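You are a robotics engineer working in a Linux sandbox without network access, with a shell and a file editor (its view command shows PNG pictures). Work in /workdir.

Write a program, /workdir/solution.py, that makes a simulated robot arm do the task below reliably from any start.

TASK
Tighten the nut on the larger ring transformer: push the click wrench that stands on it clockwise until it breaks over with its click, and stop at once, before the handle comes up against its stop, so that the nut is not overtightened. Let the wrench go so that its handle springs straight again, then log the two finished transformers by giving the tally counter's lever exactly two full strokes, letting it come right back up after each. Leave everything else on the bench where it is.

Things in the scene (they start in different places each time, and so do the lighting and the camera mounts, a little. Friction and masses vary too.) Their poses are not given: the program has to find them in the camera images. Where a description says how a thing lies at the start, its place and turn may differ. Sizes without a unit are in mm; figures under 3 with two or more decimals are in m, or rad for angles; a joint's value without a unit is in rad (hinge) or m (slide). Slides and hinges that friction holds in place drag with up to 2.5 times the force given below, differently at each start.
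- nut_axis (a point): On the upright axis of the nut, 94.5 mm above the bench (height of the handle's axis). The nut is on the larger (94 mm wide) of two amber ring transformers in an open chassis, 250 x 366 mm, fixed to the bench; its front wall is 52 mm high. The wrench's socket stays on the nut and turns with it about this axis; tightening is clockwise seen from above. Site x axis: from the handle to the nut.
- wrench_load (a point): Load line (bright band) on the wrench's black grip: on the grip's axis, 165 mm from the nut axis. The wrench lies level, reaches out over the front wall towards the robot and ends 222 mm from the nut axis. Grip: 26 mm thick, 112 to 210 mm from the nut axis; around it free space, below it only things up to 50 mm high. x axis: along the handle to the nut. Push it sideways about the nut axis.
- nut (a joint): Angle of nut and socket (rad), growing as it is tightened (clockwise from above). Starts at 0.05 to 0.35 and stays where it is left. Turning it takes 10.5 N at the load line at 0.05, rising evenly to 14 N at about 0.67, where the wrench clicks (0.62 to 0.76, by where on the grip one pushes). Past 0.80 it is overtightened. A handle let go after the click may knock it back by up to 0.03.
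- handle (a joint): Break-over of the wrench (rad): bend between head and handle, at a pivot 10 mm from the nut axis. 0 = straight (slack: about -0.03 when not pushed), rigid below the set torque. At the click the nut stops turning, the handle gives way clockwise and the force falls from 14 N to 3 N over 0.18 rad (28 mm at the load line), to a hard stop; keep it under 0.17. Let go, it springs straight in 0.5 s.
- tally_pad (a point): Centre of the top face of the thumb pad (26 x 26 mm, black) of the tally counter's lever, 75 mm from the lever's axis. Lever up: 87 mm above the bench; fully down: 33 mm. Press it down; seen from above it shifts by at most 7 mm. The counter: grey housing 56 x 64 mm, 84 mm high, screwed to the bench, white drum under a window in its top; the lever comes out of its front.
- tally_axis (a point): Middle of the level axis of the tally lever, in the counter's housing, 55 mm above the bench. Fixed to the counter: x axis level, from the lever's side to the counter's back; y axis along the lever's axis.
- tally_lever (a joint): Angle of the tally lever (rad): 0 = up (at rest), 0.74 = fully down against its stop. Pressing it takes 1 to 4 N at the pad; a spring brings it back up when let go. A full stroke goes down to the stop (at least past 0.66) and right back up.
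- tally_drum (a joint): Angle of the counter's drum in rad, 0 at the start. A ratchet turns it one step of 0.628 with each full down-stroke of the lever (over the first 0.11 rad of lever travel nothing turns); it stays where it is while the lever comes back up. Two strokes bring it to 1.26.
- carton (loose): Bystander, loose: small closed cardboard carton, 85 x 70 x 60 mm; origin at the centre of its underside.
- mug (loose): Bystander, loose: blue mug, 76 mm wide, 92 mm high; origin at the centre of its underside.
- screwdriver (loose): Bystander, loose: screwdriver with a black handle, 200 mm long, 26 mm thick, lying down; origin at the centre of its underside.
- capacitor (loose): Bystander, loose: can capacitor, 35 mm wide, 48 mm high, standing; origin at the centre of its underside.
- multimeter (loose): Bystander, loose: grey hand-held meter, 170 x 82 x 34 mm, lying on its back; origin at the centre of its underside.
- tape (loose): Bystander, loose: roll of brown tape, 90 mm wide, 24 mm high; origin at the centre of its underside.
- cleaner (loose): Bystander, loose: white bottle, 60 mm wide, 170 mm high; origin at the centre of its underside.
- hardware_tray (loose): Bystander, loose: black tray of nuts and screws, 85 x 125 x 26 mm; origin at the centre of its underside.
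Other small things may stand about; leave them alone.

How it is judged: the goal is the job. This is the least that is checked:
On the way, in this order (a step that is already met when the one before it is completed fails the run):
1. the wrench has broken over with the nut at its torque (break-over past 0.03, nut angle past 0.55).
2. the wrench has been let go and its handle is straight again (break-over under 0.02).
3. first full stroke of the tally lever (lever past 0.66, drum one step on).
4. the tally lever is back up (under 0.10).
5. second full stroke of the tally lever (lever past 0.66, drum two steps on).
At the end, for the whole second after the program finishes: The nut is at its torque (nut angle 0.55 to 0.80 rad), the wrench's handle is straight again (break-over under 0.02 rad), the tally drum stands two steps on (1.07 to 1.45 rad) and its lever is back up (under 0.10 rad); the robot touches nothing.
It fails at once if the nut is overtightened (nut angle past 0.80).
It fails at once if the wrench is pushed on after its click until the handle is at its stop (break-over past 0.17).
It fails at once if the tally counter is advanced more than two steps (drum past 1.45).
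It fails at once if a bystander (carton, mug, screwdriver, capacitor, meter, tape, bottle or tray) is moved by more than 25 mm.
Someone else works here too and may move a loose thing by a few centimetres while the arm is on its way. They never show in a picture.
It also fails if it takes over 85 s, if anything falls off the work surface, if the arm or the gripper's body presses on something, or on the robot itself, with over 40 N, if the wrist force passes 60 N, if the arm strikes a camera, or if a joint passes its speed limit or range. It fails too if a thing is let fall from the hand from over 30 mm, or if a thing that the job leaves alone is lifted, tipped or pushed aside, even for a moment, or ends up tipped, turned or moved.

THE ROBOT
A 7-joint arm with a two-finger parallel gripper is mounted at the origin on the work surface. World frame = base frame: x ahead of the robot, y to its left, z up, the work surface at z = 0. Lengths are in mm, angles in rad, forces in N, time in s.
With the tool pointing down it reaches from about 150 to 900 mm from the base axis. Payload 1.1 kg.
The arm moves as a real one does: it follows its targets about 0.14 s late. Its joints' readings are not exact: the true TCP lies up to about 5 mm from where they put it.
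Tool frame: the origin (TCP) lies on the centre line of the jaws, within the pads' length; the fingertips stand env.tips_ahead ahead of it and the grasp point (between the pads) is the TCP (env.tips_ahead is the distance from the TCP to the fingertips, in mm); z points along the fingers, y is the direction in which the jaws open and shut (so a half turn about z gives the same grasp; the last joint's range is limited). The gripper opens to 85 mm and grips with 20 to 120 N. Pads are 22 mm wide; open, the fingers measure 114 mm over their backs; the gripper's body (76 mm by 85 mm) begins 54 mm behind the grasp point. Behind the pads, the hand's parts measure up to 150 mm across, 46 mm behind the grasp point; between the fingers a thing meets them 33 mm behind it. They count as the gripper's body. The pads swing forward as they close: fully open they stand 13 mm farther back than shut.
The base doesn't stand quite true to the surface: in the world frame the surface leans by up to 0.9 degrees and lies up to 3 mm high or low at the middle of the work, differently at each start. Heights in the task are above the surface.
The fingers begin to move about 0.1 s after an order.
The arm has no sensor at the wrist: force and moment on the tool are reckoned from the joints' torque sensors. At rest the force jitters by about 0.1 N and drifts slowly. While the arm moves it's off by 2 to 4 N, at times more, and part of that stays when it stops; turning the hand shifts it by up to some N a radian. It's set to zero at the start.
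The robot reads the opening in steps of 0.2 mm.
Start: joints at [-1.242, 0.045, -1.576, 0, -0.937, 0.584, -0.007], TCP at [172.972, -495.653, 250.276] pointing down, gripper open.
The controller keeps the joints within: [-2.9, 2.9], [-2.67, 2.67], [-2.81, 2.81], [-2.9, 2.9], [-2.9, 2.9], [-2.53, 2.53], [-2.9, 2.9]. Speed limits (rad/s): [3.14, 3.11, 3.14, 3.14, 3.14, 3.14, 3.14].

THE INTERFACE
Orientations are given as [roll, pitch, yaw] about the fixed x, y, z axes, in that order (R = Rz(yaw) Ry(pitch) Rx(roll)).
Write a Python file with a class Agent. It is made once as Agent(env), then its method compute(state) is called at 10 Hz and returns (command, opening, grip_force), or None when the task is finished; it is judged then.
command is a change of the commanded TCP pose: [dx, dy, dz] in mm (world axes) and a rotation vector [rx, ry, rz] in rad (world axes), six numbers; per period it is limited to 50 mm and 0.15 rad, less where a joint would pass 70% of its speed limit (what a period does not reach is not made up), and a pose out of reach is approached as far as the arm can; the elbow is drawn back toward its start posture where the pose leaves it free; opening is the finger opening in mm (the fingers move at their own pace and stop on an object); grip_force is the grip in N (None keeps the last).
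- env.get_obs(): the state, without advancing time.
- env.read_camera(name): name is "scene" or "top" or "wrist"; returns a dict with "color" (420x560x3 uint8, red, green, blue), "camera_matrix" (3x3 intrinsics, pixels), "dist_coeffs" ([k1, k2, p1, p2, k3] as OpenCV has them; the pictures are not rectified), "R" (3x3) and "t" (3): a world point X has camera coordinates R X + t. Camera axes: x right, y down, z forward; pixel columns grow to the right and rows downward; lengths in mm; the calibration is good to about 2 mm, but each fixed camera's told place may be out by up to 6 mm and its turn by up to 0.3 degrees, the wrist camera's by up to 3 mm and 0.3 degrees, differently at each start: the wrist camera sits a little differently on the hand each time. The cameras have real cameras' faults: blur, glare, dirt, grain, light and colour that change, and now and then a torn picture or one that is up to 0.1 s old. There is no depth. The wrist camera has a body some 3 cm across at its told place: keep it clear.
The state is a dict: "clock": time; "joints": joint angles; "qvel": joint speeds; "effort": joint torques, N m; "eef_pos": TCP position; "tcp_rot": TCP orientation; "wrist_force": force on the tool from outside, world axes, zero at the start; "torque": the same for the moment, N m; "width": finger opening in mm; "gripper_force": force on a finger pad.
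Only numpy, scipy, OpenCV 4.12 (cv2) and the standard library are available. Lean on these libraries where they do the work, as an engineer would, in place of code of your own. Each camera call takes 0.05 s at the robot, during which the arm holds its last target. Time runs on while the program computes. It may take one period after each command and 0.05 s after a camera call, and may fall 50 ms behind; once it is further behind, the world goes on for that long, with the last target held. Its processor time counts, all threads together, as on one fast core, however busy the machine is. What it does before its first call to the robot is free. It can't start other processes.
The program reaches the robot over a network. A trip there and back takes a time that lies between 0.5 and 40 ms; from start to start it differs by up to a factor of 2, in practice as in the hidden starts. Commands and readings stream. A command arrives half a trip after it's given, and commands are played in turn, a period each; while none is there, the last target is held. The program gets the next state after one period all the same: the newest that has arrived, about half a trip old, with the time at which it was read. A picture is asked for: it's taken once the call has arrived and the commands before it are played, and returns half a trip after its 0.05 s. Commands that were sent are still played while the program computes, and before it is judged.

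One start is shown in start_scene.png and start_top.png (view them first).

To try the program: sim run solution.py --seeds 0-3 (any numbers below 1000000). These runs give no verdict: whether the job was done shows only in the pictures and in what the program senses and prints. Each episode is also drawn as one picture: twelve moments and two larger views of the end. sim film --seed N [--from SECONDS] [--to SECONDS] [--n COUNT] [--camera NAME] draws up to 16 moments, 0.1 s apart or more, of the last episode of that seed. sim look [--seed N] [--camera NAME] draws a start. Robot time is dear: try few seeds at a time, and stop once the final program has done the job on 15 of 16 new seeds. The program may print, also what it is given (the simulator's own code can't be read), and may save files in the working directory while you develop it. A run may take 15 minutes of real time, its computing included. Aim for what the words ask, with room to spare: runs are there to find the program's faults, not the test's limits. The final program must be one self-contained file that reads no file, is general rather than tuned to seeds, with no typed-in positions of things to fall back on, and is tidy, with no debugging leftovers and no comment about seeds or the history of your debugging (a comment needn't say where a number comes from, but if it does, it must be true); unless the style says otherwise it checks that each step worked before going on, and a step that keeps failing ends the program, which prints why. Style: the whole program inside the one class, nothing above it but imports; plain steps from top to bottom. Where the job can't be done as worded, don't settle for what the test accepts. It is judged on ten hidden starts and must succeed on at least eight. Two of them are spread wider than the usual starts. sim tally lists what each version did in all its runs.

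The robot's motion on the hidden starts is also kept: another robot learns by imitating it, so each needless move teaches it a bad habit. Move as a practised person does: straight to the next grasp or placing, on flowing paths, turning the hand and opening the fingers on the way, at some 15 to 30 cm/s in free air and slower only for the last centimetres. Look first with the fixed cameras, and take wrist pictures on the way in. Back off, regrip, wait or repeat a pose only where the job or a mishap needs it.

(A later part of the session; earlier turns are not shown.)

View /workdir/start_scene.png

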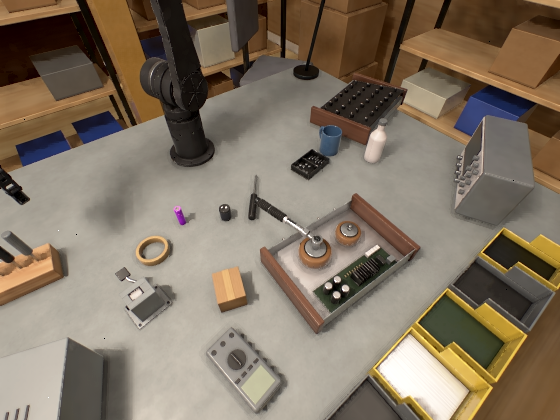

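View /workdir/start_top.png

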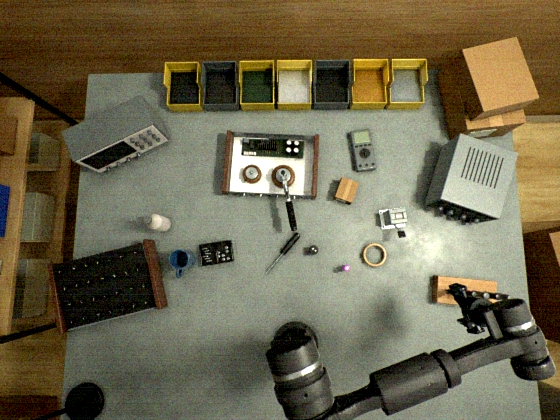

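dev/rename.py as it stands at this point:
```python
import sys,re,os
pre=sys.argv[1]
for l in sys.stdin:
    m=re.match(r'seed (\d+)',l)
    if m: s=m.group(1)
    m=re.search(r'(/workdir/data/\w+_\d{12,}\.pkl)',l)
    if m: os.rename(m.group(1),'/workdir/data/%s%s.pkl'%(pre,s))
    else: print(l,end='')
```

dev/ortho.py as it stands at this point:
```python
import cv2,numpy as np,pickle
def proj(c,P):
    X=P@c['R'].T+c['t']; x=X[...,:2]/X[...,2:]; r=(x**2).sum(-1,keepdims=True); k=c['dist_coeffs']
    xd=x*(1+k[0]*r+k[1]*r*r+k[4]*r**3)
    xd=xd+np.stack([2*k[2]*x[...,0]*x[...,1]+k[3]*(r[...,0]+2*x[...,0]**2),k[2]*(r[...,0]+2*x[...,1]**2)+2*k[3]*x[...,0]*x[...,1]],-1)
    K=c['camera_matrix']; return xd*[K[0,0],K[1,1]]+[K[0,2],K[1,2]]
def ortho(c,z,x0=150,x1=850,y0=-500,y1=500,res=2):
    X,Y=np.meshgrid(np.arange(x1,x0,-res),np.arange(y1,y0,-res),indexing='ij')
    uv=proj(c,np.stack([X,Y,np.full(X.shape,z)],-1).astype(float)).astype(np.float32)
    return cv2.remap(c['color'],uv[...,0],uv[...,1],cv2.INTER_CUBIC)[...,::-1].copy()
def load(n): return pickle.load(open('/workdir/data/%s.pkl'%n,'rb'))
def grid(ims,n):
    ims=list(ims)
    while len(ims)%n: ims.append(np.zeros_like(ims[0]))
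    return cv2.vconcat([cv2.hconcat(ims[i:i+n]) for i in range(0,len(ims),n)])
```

```bash
cd /workdir; cat > dev/explore.py <<'E'
import numpy as np, pickle, time
from scipy.spatial.transform import Rotation as Rot
class Agent:
    def __init__(s, env):
        s.env=env; s.g=s.run(); s.log=[]; s.pics=[]; s.tag=''
    def compute(s, st):
        s.st=st
        try: c=next(s.g)
        except StopIteration:
            fn='/workdir/data/ex_%d.pkl'%time.time_ns(); pickle.dump((s.log,s.pics),open(fn,'wb')); print(fn); return None
        s.log.append(dict(st,cmd=s.p.copy(),yaw=s.yaw,tag=s.tag))
        return c
    def step(s,p,yaw):
        p=np.array(p,float); c=np.r_[p-s.p,0,0,yaw-s.yaw]; s.p=p; s.yaw=yaw
        return c,0,60
    def move(s,p,yaw,v=200):
        p0,y0=s.p.copy(),s.yaw; n=int(max(np.linalg.norm(p-p0)/v*15,abs(yaw-y0)*15,3))
        for i in range(1,n+1):
            u=i/n; u=u*u*(3-2*u); yield s.step(p0+(p-p0)*u,y0+(yaw-y0)*u)
    def hold(s,n):
        for i in range(n): yield s.step(s.p,s.yaw)
    def pic(s,tag,cams=('wrist',)):
        yield from s.hold(4)
        for c in cams: s.pics.append((tag,c,s.env.read_camera(c),s.env.get_obs()))
    def run(s):
        s.p=s.st['eef_pos'].copy(); s.yaw=s.st['tcp_rot'][2]
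        A=lambda *a:np.array(a,float)
        for p,y in [(A(430,-220,200),-0.8),(A(330,-120,170),0),(A(422,-120,190),0),(A(422,-120,130),0),(A(520,-120,140),0),(A(460,-10,150),-1.0),(A(560,-30,220),0),(A(560,140,300),0),(A(560,140,190),0),(A(430,140,240),0),(A(430,130,160),-0.15)]:
            yield from s.move(p,y); yield from s.pic('v')
        nut=A(594,140); a0=np.arctan2(140-172,594-386)
        def pose(a,z=94.5,off=13+8):
            e=A(np.cos(a),np.sin(a)); n=A(-e[1],e[0]); return np.r_[nut-165*e-off*n,z]
        a=a0+0.13
        yield from s.move(pose(a,150),a); yield from s.move(pose(a),a,100); yield from s.pic('w',('wrist','scene'))
        s.tag='push'; peak=0; f0=s.st['wrist_force'].copy()
        for i in range(70):
            a-=2.5/165; yield s.step(pose(a),a)
            f=-(s.st['wrist_force']-f0)@A(-np.sin(a),np.cos(a),0); peak=max(peak,f)
            if peak>9 and f<peak-4 or f>25: break
        s.tag='hold'; yield from s.pic('click',('wrist','scene','top'))
        s.tag='back'
        for i in range(14):
            a+=3/165; yield s.step(pose(a),a)
        yield from s.pic('rel')
        s.tag='go'
        yield from s.move(pose(a,170),a); yield from s.pic('rel2')
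        yield from s.move(A(420,-120,170),0); yield from s.move(A(420,-120,120),0); yield from s.pic('t')
        s.tag='press'; f0=s.st['wrist_force'].copy()
        for i in range(70):
            yield s.step(s.p-A(0,0,3 if s.p[2]>68 else 1),0)
            if i==12: yield from s.pic('mid',('wrist','scene'))
            if (s.st['wrist_force']-f0)[2]>10: break
        s.tag='down'; yield from s.pic('down',('wrist','scene'))
        s.tag='up'; yield from s.move(A(420,-120,130),0,100); yield from s.pic('up')
E
sim run dev/explore.py --seeds 4 | python3 dev/rename.py ex; cd dev; python3 -c "
from ortho import *
log,pics=load('ex4')
ims=[p[2]['color'][...,::-1].copy() for p in pics]
cv2.imwrite('/tmp/a.png',grid(ims[:12],3));cv2.imwrite('/tmp/b.png',grid(ims[12:],4))
np.set_printoptions(precision=2,suppress=True,linewidth=200)
for l in log:
  if l['tag'] and l['tag']!='go':
    a=l['yaw'];R=np.array([[np.cos(a),np.sin(a),0],[-np.sin(a),np.cos(a),0],[0,0,1]])
    print('%.2f'%l['clock'],l['tag'],'%.3f'%a,l['cmd'],R@(l['cmd']-l['eef_pos']),R@l['wrist_force'],R@l['torque'],l['width'],round(l['gripper_force'],1))
"
```

View /tmp/a.png

View /tmp/b.png

```text
seed 4: ran (37.43 s)
  peaks (forces smoothed over 0.04 s; joint_speed as a share of its limit): {'wrist_N': 21.73, 'joint_speed': 0.36}
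  printed:
seed 4 drawn, picture: /workdir/pics/film_33_4.png
1 run
19.24 push -0.038 [428.32 125.25  94.5 ] [-0.57  2.78 -0.78] [ 4.76 -0.61  1.4 ] [-0.14 -0.64  0.18] 0.0 0.0
19.48 push -0.053 [428.12 127.76  94.5 ] [-1.    5.25 -0.79] [ 4.81 -0.64  1.52] [-0.14 -0.65  0.19] 0.0 0.0
19.57 push -0.068 [427.95 130.28  94.5 ] [-1.44  7.51 -0.78] [4.82 0.23 1.18] [-0.   -0.69  0.15] 0.0 0.0
19.68 push -0.083 [427.83 132.79  94.5 ] [-1.18  8.11 -0.38] [5.22 0.01 1.19] [-0.01 -0.72  0.18] 0.0 0.0
19.77 push -0.098 [427.74 135.31  94.5 ] [-0.49  7.96  0.26] [ 4.48 -0.    0.9 ] [-0.01 -0.64  0.15] 0.0 0.0
19.88 push -0.114 [427.68 137.83  94.5 ] [0.27 7.83 0.94] [ 4.25 -0.01  1.17] [-0.05 -0.58  0.16] 0.0 0.0
19.98 push -0.129 [427.67 140.35  94.5 ] [0.18 7.54 0.93] [4.25 1.06 0.57] [ 0.15 -0.64  0.12] 0.0 0.0
20.07 push -0.144 [427.69 142.87  94.5 ] [-0.73  6.98  0.26] [ 4.76 -0.56 -0.36] [-0.13 -0.69  0.18] -0.0 0.4
20.18 push -0.159 [427.76 145.39  94.5 ] [-0.77  7.54 -0.02] [ 6.06 -3.79 -1.38] [-0.64 -0.93  0.09] -0.0 2.2
20.27 push -0.174 [427.86 147.91  94.5 ] [-0.91  8.53 -0.03] [ 6.99 -7.38 -1.04] [-1.26 -1.1   0.09] -0.0 3.9
20.38 push -0.189 [428.   150.43  94.5 ] [-1.05  9.65  0.05] [  8.46 -10.82  -1.2 ] [-1.79 -1.35  0.1 ] -0.0 5.4
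20.48 push -0.204 [428.17 152.94  94.5 ] [-1.18 10.12  0.1 ] [ 9.44 -9.02 -0.54] [-1.55 -1.47  0.07] -0.0 5.3
20.57 push -0.220 [428.39 155.45  94.5 ] [-1.28 10.15  0.1 ] [  9.39 -10.17  -0.04] [-1.73 -1.47  0.1 ] -0.0 5.4
20.68 push -0.235 [428.64 157.96  94.5 ] [-1.38 10.16  0.1 ] [  8.94 -10.24  -0.41] [-1.75 -1.42  0.07] -0.0 5.4
20.77 push -0.250 [428.93 160.46  94.5 ] [-1.48 10.17  0.11] [  8.88 -10.7   -0.76] [-1.79 -1.41  0.07] -0.0 5.4
20.88 push -0.265 [429.26 162.96  94.5 ] [-1.57 10.18  0.11] [  9.32 -11.17   0.17] [-1.92 -1.43  0.1 ] -0.0 5.4
20.98 push -0.280 [429.63 165.45  94.5 ] [-1.66 10.18  0.11] [  8.09 -11.16  -0.18] [-1.87 -1.29  0.01] -0.0 5.5
21.07 push -0.295 [430.03 167.94  94.5 ] [-1.76 10.3   0.12] [  7.3  -11.16   0.4 ] [-1.93 -1.12 -0.02] -0.0 5.5
21.18 push -0.311 [430.47 170.42  94.5 ] [-1.85 10.39  0.14] [  7.42 -10.87   1.03] [-1.92 -1.15 -0.02] -0.0 5.5
21.27 push -0.326 [430.95 172.9   94.5 ] [-1.93 10.43  0.15] [  7.94 -11.63   0.68] [-2.02 -1.26  0.02] -0.0 5.5
21.38 push -0.341 [431.47 175.36  94.5 ] [-2.01 10.48  0.17] [  8.32 -11.54   0.04] [-1.96 -1.35  0.01] -0.0 5.6
21.48 push -0.356 [432.03 177.82  94.5 ] [-2.09 10.53  0.17] [ 10.17 -10.35   0.23] [-1.8  -1.58  0.  ] -0.0 5.6
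21.57 push -0.371 [432.62 180.27  94.5 ] [-2.16 10.58  0.19] [  8.69 -10.42   0.81] [-1.8  -1.34 -0.08] -0.0 5.6
21.68 push -0.386 [433.25 182.71  94.5 ] [-2.23 10.64  0.21] [ 9.33 -9.45  1.67] [-1.69 -1.43 -0.09] -0.0 5.6
21.77 push -0.401 [433.91 185.14  94.5 ] [-2.3  10.7   0.23] [ 9.77 -9.99  2.02] [-1.81 -1.5  -0.06] -0.0 5.6
21.88 push -0.417 [434.61 187.56  94.5 ] [-2.37 10.76  0.25] [  9.94 -10.19   1.87] [-1.82 -1.51 -0.05] -0.0 5.7
21.98 push -0.432 [435.35 189.97  94.5 ] [-2.42 10.83  0.27] [10.79 -9.99  1.45] [-1.77 -1.65 -0.03] -0.0 5.7
22.07 push -0.447 [436.13 192.37  94.5 ] [-2.48 10.9   0.29] [11.43 -9.56  0.98] [-1.67 -1.78 -0.06] -0.0 5.7
22.18 push -0.462 [436.94 194.76  94.5 ] [-2.53 10.96  0.31] [ 11.55 -10.04   0.91] [-1.75 -1.79 -0.04] -0.0 5.7
22.27 push -0.477 [437.79 197.13  94.5 ] [-2.58 11.04  0.34] [11.67 -8.71  0.94] [-1.56 -1.85 -0.09] -0.0 5.8
22.38 push -0.492 [438.67 199.49  94.5 ] [-2.62 11.11  0.36] [11.48 -8.54  1.04] [-1.5  -1.82 -0.11] -0.0 5.8
22.48 push -0.507 [439.59 201.84  94.5 ] [-2.67 11.19  0.39] [11.18 -9.25  0.63] [-1.63 -1.79 -0.1 ] -0.0 5.8
22.57 push -0.523 [440.54 204.17  94.5 ] [-2.71 11.27  0.42] [11.75 -9.73  0.72] [-1.68 -1.88 -0.05] -0.0 5.8
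22.68 push -0.538 [441.53 206.49  94.5 ] [-2.74 11.36  0.45] [11.96 -9.64  0.04] [-1.65 -1.94 -0.05] -0.0 5.8
22.77 push -0.553 [442.56 208.79  94.5 ] [-2.77 11.45  0.48] [11.69 -9.57  0.37] [-1.68 -1.91 -0.05] -0.0 5.9
22.88 push -0.568 [443.62 211.07  94.5 ] [-2.8  11.53  0.51] [ 13.27 -10.15   0.1 ] [-1.72 -2.14  0.02] -0.0 5.9
22.98 push -0.583 [444.71 213.34  94.5 ] [-2.83 11.63  0.55] [13.3  -9.84  0.02] [-1.64 -2.15  0.01] -0.0 5.9
23.07 push -0.598 [445.84 215.6   94.5 ] [-2.85 11.73  0.58] [13.24 -9.95  1.33] [-1.71 -2.13  0.01] -0.0 5.9
23.18 push -0.614 [447.   217.83  94.5 ] [-2.87 11.84  0.62] [ 12.51 -10.78   1.44] [-1.85 -1.97  0.01] -0.0 6.0
23.27 push -0.629 [448.2  220.05  94.5 ] [-2.89 11.95  0.65] [ 12.05 -11.     2.79] [-1.92 -1.86  0.02] -0.0 6.0
23.38 push -0.644 [449.43 222.25  94.5 ] [-2.9  12.08  0.7 ] [ 11.85 -12.03   1.95] [-2.03 -1.89  0.06] -0.0 6.0
23.48 push -0.659 [450.69 224.43  94.5 ] [-2.92 12.18  0.73] [ 11.55 -11.29   2.48] [-1.92 -1.83  0.05] -0.0 5.9
23.57 push -0.674 [451.99 226.59  94.5 ] [-2.93 12.13  0.73] [ 11.55 -10.41   1.92] [-1.76 -1.78  0.06] -0.0 5.6
23.68 push -0.689 [453.32 228.74  94.5 ] [-2.93 12.03  0.72] [  9.31 -10.8    1.03] [-1.78 -1.5   0.07] -0.0 5.3
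23.77 push -0.704 [454.68 230.86  94.5 ] [-2.92 11.89  0.72] [  8.82 -10.15   0.89] [-1.69 -1.44  0.1 ] -0.0 4.9
23.88 push -0.720 [456.07 232.96  94.5 ] [-2.92 11.72  0.7 ] [ 7.21 -8.44  1.96] [-1.44 -1.13  0.03] -0.0 4.5
23.98 push -0.735 [457.49 235.04  94.5 ] [-2.92 11.51  0.67] [ 5.36 -8.51  1.05] [-1.42 -0.84  0.04] -0.0 4.1
24.07 hold -0.735 [457.49 235.04  94.5 ] [-2.44  8.82  0.64] [ 4.54 -7.77  1.49] [-1.3  -0.69  0.06] -0.0 3.7
24.18 hold -0.735 [457.49 235.04  94.5 ] [-2.02  6.11  0.61] [ 3.63 -7.12  2.01] [-1.22 -0.52  0.1 ] -0.0 3.2
24.27 hold -0.735 [457.49 235.04  94.5 ] [-1.78  4.34  0.56] [ 4.15 -5.66  1.75] [-1.01 -0.59  0.08] -0.0 2.8
24.38 hold -0.735 [457.49 235.04  94.5 ] [-1.74  4.    0.51] [ 3.45 -5.56  1.03] [-0.95 -0.49  0.04] -0.0 2.7
24.48 back -0.717 [455.79 232.54  94.5 ] [-1.31  1.    0.5 ] [ 3.46 -5.48  0.99] [-0.96 -0.5   0.05] -0.0 2.7
24.78 back -0.698 [454.13 230.01  94.5 ] [-0.94 -1.99  0.49] [ 3.19 -5.74  0.85] [-0.95 -0.45  0.04] -0.0 2.7
24.88 back -0.680 [452.52 227.45  94.5 ] [-0.69 -4.99  0.47] [ 5.8  -5.92  0.27] [-1.   -0.9   0.01] -0.0 2.7
24.98 back -0.662 [450.95 224.87  94.5 ] [-0.57 -6.78  0.37] [ 5.77 -5.07 -0.1 ] [-0.89 -0.91 -0.07] -0.0 2.7
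25.08 back -0.644 [449.43 222.25  94.5 ] [-0.59 -7.13  0.46] [ 6.16 -4.96 -0.02] [-0.87 -1.01 -0.11] -0.0 3.2
25.18 back -0.626 [447.96 219.61  94.5 ] [-0.58 -7.02  0.51] [ 7.69 -4.21 -0.21] [-0.75 -1.27 -0.19] -0.0 3.6
25.28 back -0.607 [446.53 216.94  94.5 ] [-0.58 -6.71  0.53] [ 7.52 -6.28 -0.19] [-1.11 -1.25 -0.17] -0.0 4.1
25.38 back -0.589 [445.16 214.25  94.5 ] [-0.58 -6.42  0.56] [ 8.94 -8.48  0.49] [-1.44 -1.45 -0.1 ] -0.0 4.6
25.48 back -0.571 [443.84 211.53  94.5 ] [-0.58 -6.15  0.58] [10.32 -8.83 -0.09] [-1.5  -1.68 -0.11] -0.0 5.1
25.58 back -0.553 [442.56 208.79  94.5 ] [-0.57 -5.92  0.6 ] [10.45 -8.66  0.27] [-1.49 -1.74 -0.16] -0.0 5.5
25.68 back -0.535 [441.33 206.02  94.5 ] [-0.59 -5.69  0.61] [11.41 -7.66  0.41] [-1.31 -1.85 -0.19] -0.0 5.5
25.78 back -0.517 [440.16 203.24  94.5 ] [-0.76 -6.58  0.42] [ 6.55 -3.33  0.55] [-0.63 -1.02 -0.11] -0.0 3.3
25.88 back -0.498 [439.03 200.43  94.5 ] [-0.87 -7.83  0.17] [4.93 0.73 0.38] [ 0.04 -0.68 -0.08] -0.0 1.4
25.98 back -0.480 [437.96 197.6   94.5 ] [-0.57 -9.42 -0.17] [3.57 4.33 1.08] [ 0.63 -0.53 -0.09] -0.0 0.0
26.08 back -0.480 [437.96 197.6   94.5 ] [-0.3  -6.4  -0.68] [3.77 4.92 1.23] [ 0.71 -0.54 -0.11] 0.0 0.0
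26.18 back -0.480 [437.96 197.6   94.5 ] [-0.45 -2.53 -0.85] [5.07 4.27 0.58] [ 0.67 -0.73 -0.05] 0.0 0.0
26.28 back -0.480 [437.96 197.6   94.5 ] [-0.53 -0.5  -0.91] [ 4.84  4.11 -0.19] [ 0.64 -0.75 -0.04] 0.0 0.0
26.38 back -0.480 [437.96 197.6   94.5 ] [-0.53 -0.14 -0.89] [ 4.33  4.12 -0.79] [ 0.64 -0.69 -0.04] 0.0 0.0
30.52 press 0.000 [ 420. -120.  117.] [ 0.26  0.   -2.99] [ 6.33  1.92 -1.58] [ 0.36 -1.07  0.12] 0.0 0.0
30.68 press 0.000 [ 420. -120.  114.] [ 0.09  0.13 -5.99] [ 6.31  2.34 -1.67] [ 0.41 -1.07  0.1 ] 0.0 0.0
30.78 press 0.000 [ 420. -120.  111.] [-0.99  0.54 -8.79] [ 6.08  2.53 -1.39] [ 0.43 -1.03  0.1 ] 0.0 0.0
30.88 press 0.000 [ 420. -120.  108.] [-1.18  0.61 -9.81] [ 6.1   2.1  -1.85] [ 0.38 -1.    0.11] 0.0 0.0
30.98 press 0.000 [ 420. -120.  105.] [-0.28  0.4  -9.35] [3.67 0.38 0.2 ] [ 0.11 -0.57  0.12] 0.0 0.7
31.08 press 0.000 [ 420. -120.  102.] [ 0.12  0.28 -8.75] [ 4.07  0.93 -0.26] [ 0.18 -0.65  0.13] 0.0 0.7
31.18 press 0.000 [ 420. -120.   99.] [ 0.14  0.28 -8.42] [3.89 0.29 0.38] [ 0.11 -0.57  0.17] -0.0 0.9
31.28 press 0.000 [ 420. -120.   96.] [ 0.71  0.12 -8.28] [ 2.98 -0.66  1.69] [-0.07 -0.39  0.21] 0.0 1.5
31.38 press 0.000 [ 420. -120.   93.] [ 0.51  0.17 -8.2 ] [ 2.11 -0.48  2.22] [-0.05 -0.25  0.21] -0.0 1.5
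31.48 press 0.000 [ 420. -120.   90.] [ 0.27  0.24 -8.17] [ 1.98 -0.62  2.64] [-0.06 -0.16  0.18] -0.0 1.4
31.58 press 0.000 [ 420. -120.   87.] [ 0.1   0.29 -8.17] [ 1.65 -1.46  3.02] [-0.19 -0.14  0.24] -0.0 1.4
31.68 press 0.000 [ 420. -120.   84.] [-0.01  0.32 -8.17] [ 2.41 -1.17  2.66] [-0.19 -0.24  0.24] -0.0 1.4
31.78 press 0.000 [ 420. -120.   81.] [-0.16  0.37 -8.19] [ 2.39 -1.08  2.1 ] [-0.14 -0.28  0.23] -0.0 1.3
31.88 press 0.000 [ 420. -120.   81.] [-0.17  0.38 -5.21] [ 1.98 -1.95  2.81] [-0.3  -0.18  0.23] -0.0 1.3
31.98 press 0.000 [ 420. -120.   81.] [-0.06  0.35 -2.27] [ 2.13 -2.04  3.97] [-0.4  -0.16  0.24] -0.0 1.6
32.08 press 0.000 [ 420. -120.   81.] [-0.02  0.35 -0.78] [ 1.34 -2.71  4.14] [-0.48 -0.05  0.21] 0.0 1.6
32.18 press 0.000 [ 420. -120.   81.] [-0.03  0.35 -0.67] [ 1.01 -2.82  4.03] [-0.48  0.01  0.22] 0.0 1.6
32.28 press 0.000 [ 420. -120.   78.] [-0.03  0.35 -3.67] [ 0.85 -2.78  3.98] [-0.48  0.01  0.22] 0.0 1.6
32.52 press 0.000 [ 420. -120.   75.] [-0.04  0.36 -6.64] [ 0.36 -2.51  4.  ] [-0.44  0.1   0.21] 0.0 1.6
32.62 press 0.000 [ 420. -120.   72.] [-0.06  0.36 -8.25] [ 0.36 -2.11  4.23] [-0.37  0.12  0.19] 0.0 1.7
32.72 press 0.000 [ 420. -120.   69.] [-0.1   0.37 -8.29] [ 0.99 -1.46  4.71] [-0.3   0.07  0.17] 0.0 1.7
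32.82 press 0.000 [ 420. -120.   66.] [-0.27  0.41 -8.19] [ 0.67 -1.08  4.86] [-0.22  0.04  0.15] -0.0 1.7
32.92 press 0.000 [ 420. -120.   65.] [-0.54  0.47 -6.24] [ 1.2  -0.9   5.26] [-0.18 -0.03  0.16] -0.0 1.7
33.02 press 0.000 [ 420. -120.   64.] [-0.87  0.55 -4.4 ] [2.7  0.18 4.66] [ 0.03 -0.35  0.17] -0.0 1.7
33.12 press 0.000 [ 420. -120.   63.] [-1.14  0.61 -3.54] [3.3  0.46 4.85] [ 0.13 -0.49  0.18] -0.0 1.7
33.22 press 0.000 [ 420. -120.   62.] [-1.29  0.64 -3.57] [4.14 1.15 5.02] [ 0.2  -0.6   0.18] -0.0 1.7
33.32 press 0.000 [ 420. -120.   61.] [-1.42  0.68 -3.68] [5.29 1.1  5.35] [ 0.24 -0.8   0.17] -0.0 1.7
33.42 press 0.000 [ 420. -120.   60.] [-1.47  0.72 -3.71] [6.17 0.76 4.65] [ 0.15 -1.01  0.18] -0.0 1.6
33.52 press 0.000 [ 420. -120.   59.] [-1.39  0.71 -3.67] [ 6.27 -0.47  5.31] [-0.09 -1.03  0.17] -0.0 1.6
33.62 press 0.000 [ 420. -120.   58.] [-1.02  0.62 -3.54] [ 6.58 -1.4   4.88] [-0.27 -1.1   0.2 ] -0.0 1.6
33.72 press 0.000 [ 420. -120.   57.] [-0.63  0.5  -3.39] [ 6.58 -2.45  5.32] [-0.41 -1.04  0.24] -0.0 1.6
33.82 press 0.000 [ 420. -120.   56.] [-0.37  0.42 -3.28] [ 6.67 -2.03  5.48] [-0.34 -1.08  0.23] -0.0 1.6
33.92 press 0.000 [ 420. -120.   55.] [-0.22  0.37 -3.23] [ 6.49 -1.62  5.49] [-0.32 -1.06  0.22] -0.0 1.6
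34.02 down 0.000 [ 420. -120.   55.] [-0.35  0.41 -2.71] [ 5.5  -0.97 15.05] [-0.18 -0.88  0.22] -0.0 6.4
34.12 down 0.000 [ 420. -120.   55.] [-0.43  0.44 -2.46] [ 4.26 -0.62 21.19] [-0.1  -0.69  0.24] -0.0 9.4
34.22 down 0.000 [ 420. -120.   55.] [-0.45  0.44 -2.39] [ 3.68 -0.61 23.15] [-0.08 -0.57  0.24] -0.0 10.4
34.32 down 0.000 [ 420. -120.   55.] [-0.45  0.45 -2.4 ] [ 3.72 -0.25 23.06] [-0.08 -0.56  0.24] -0.0 10.4
34.42 up 0.000 [ 420.   -120.     56.75] [-0.46  0.45 -0.65] [ 3.57 -0.51 23.09] [-0.08 -0.55  0.24] -0.0 10.4
34.66 up 0.000 [ 420.   -120.     61.54] [-0.46  0.45  4.14] [ 3.55 -0.38 22.81] [-0.07 -0.53  0.23] -0.0 10.4
34.76 up 0.000 [ 420.   -120.     68.69] [-0.46  0.45 11.3 ] [ 3.52 -0.46 22.86] [-0.07 -0.53  0.24] -0.0 10.4
34.86 up 0.000 [ 420.   -120.     77.54] [-0.3   0.4  19.69] [ 5.89 -1.39 10.79] [-0.24 -0.93  0.24] -0.0 4.8
34.96 up 0.000 [ 420.  -120.    87.4] [ 2.29 -0.36 26.89] [ 6.62 -1.81  0.95] [-0.28 -1.09  0.25] 0.0 0.9
35.06 up 0.000 [ 420.  -120.    97.6] [ 4.09 -0.87 29.16] [ 4.21 -1.39  0.39] [-0.23 -0.67  0.21] 0.0 0.9
35.16 up 0.000 [ 420.   -120.    107.46] [ 3.19 -0.64 27.9 ] [ 2.86 -0.06  1.04] [-0.02 -0.41  0.18] -0.0 0.7
35.26 up 0.000 [ 420.   -120.    116.31] [ 0.98  0.01 24.83] [4.61 0.19 0.36] [ 0.06 -0.68  0.2 ] -0.0 0.5
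35.36 up 0.000 [ 420.   -120.    123.46] [-0.64  0.49 20.78] [ 7.06 -1.1  -0.75] [-0.13 -1.13  0.27] -0.0 0.3
35.46 up 0.000 [ 420.   -120.    128.25] [-0.89  0.57 15.75] [ 5.82 -0.22 -1.62] [ 0.06 -1.02  0.19] -0.0 0.3
35.56 up 0.000 [ 420. -120.  130.] [-0.38  0.42  9.59] [ 3.47 -0.5  -2.07] [ 0.02 -0.65  0.14] 0.0 0.0
35.66 up 0.000 [ 420. -120.  130.] [-0.17  0.36  3.8 ] [ 3.66 -0.53 -1.6 ] [-0.03 -0.65  0.15] 0.0 0.0
35.76 up 0.000 [ 420. -120.  130.] [-0.26  0.38  0.5 ] [ 4.3   0.4  -1.09] [ 0.1  -0.73  0.13] 0.0 0.0
35.86 up 0.000 [ 420. -120.  130.] [-0.11  0.34 -0.4 ] [ 4.12  0.49 -1.1 ] [ 0.13 -0.67  0.1 ] 0.0 0.0
35.96 up 0.000 [ 420. -120.  130.] [ 0.1   0.28 -0.4 ] [ 3.97  0.66 -1.21] [ 0.15 -0.67  0.1 ] 0.0 0.0
```

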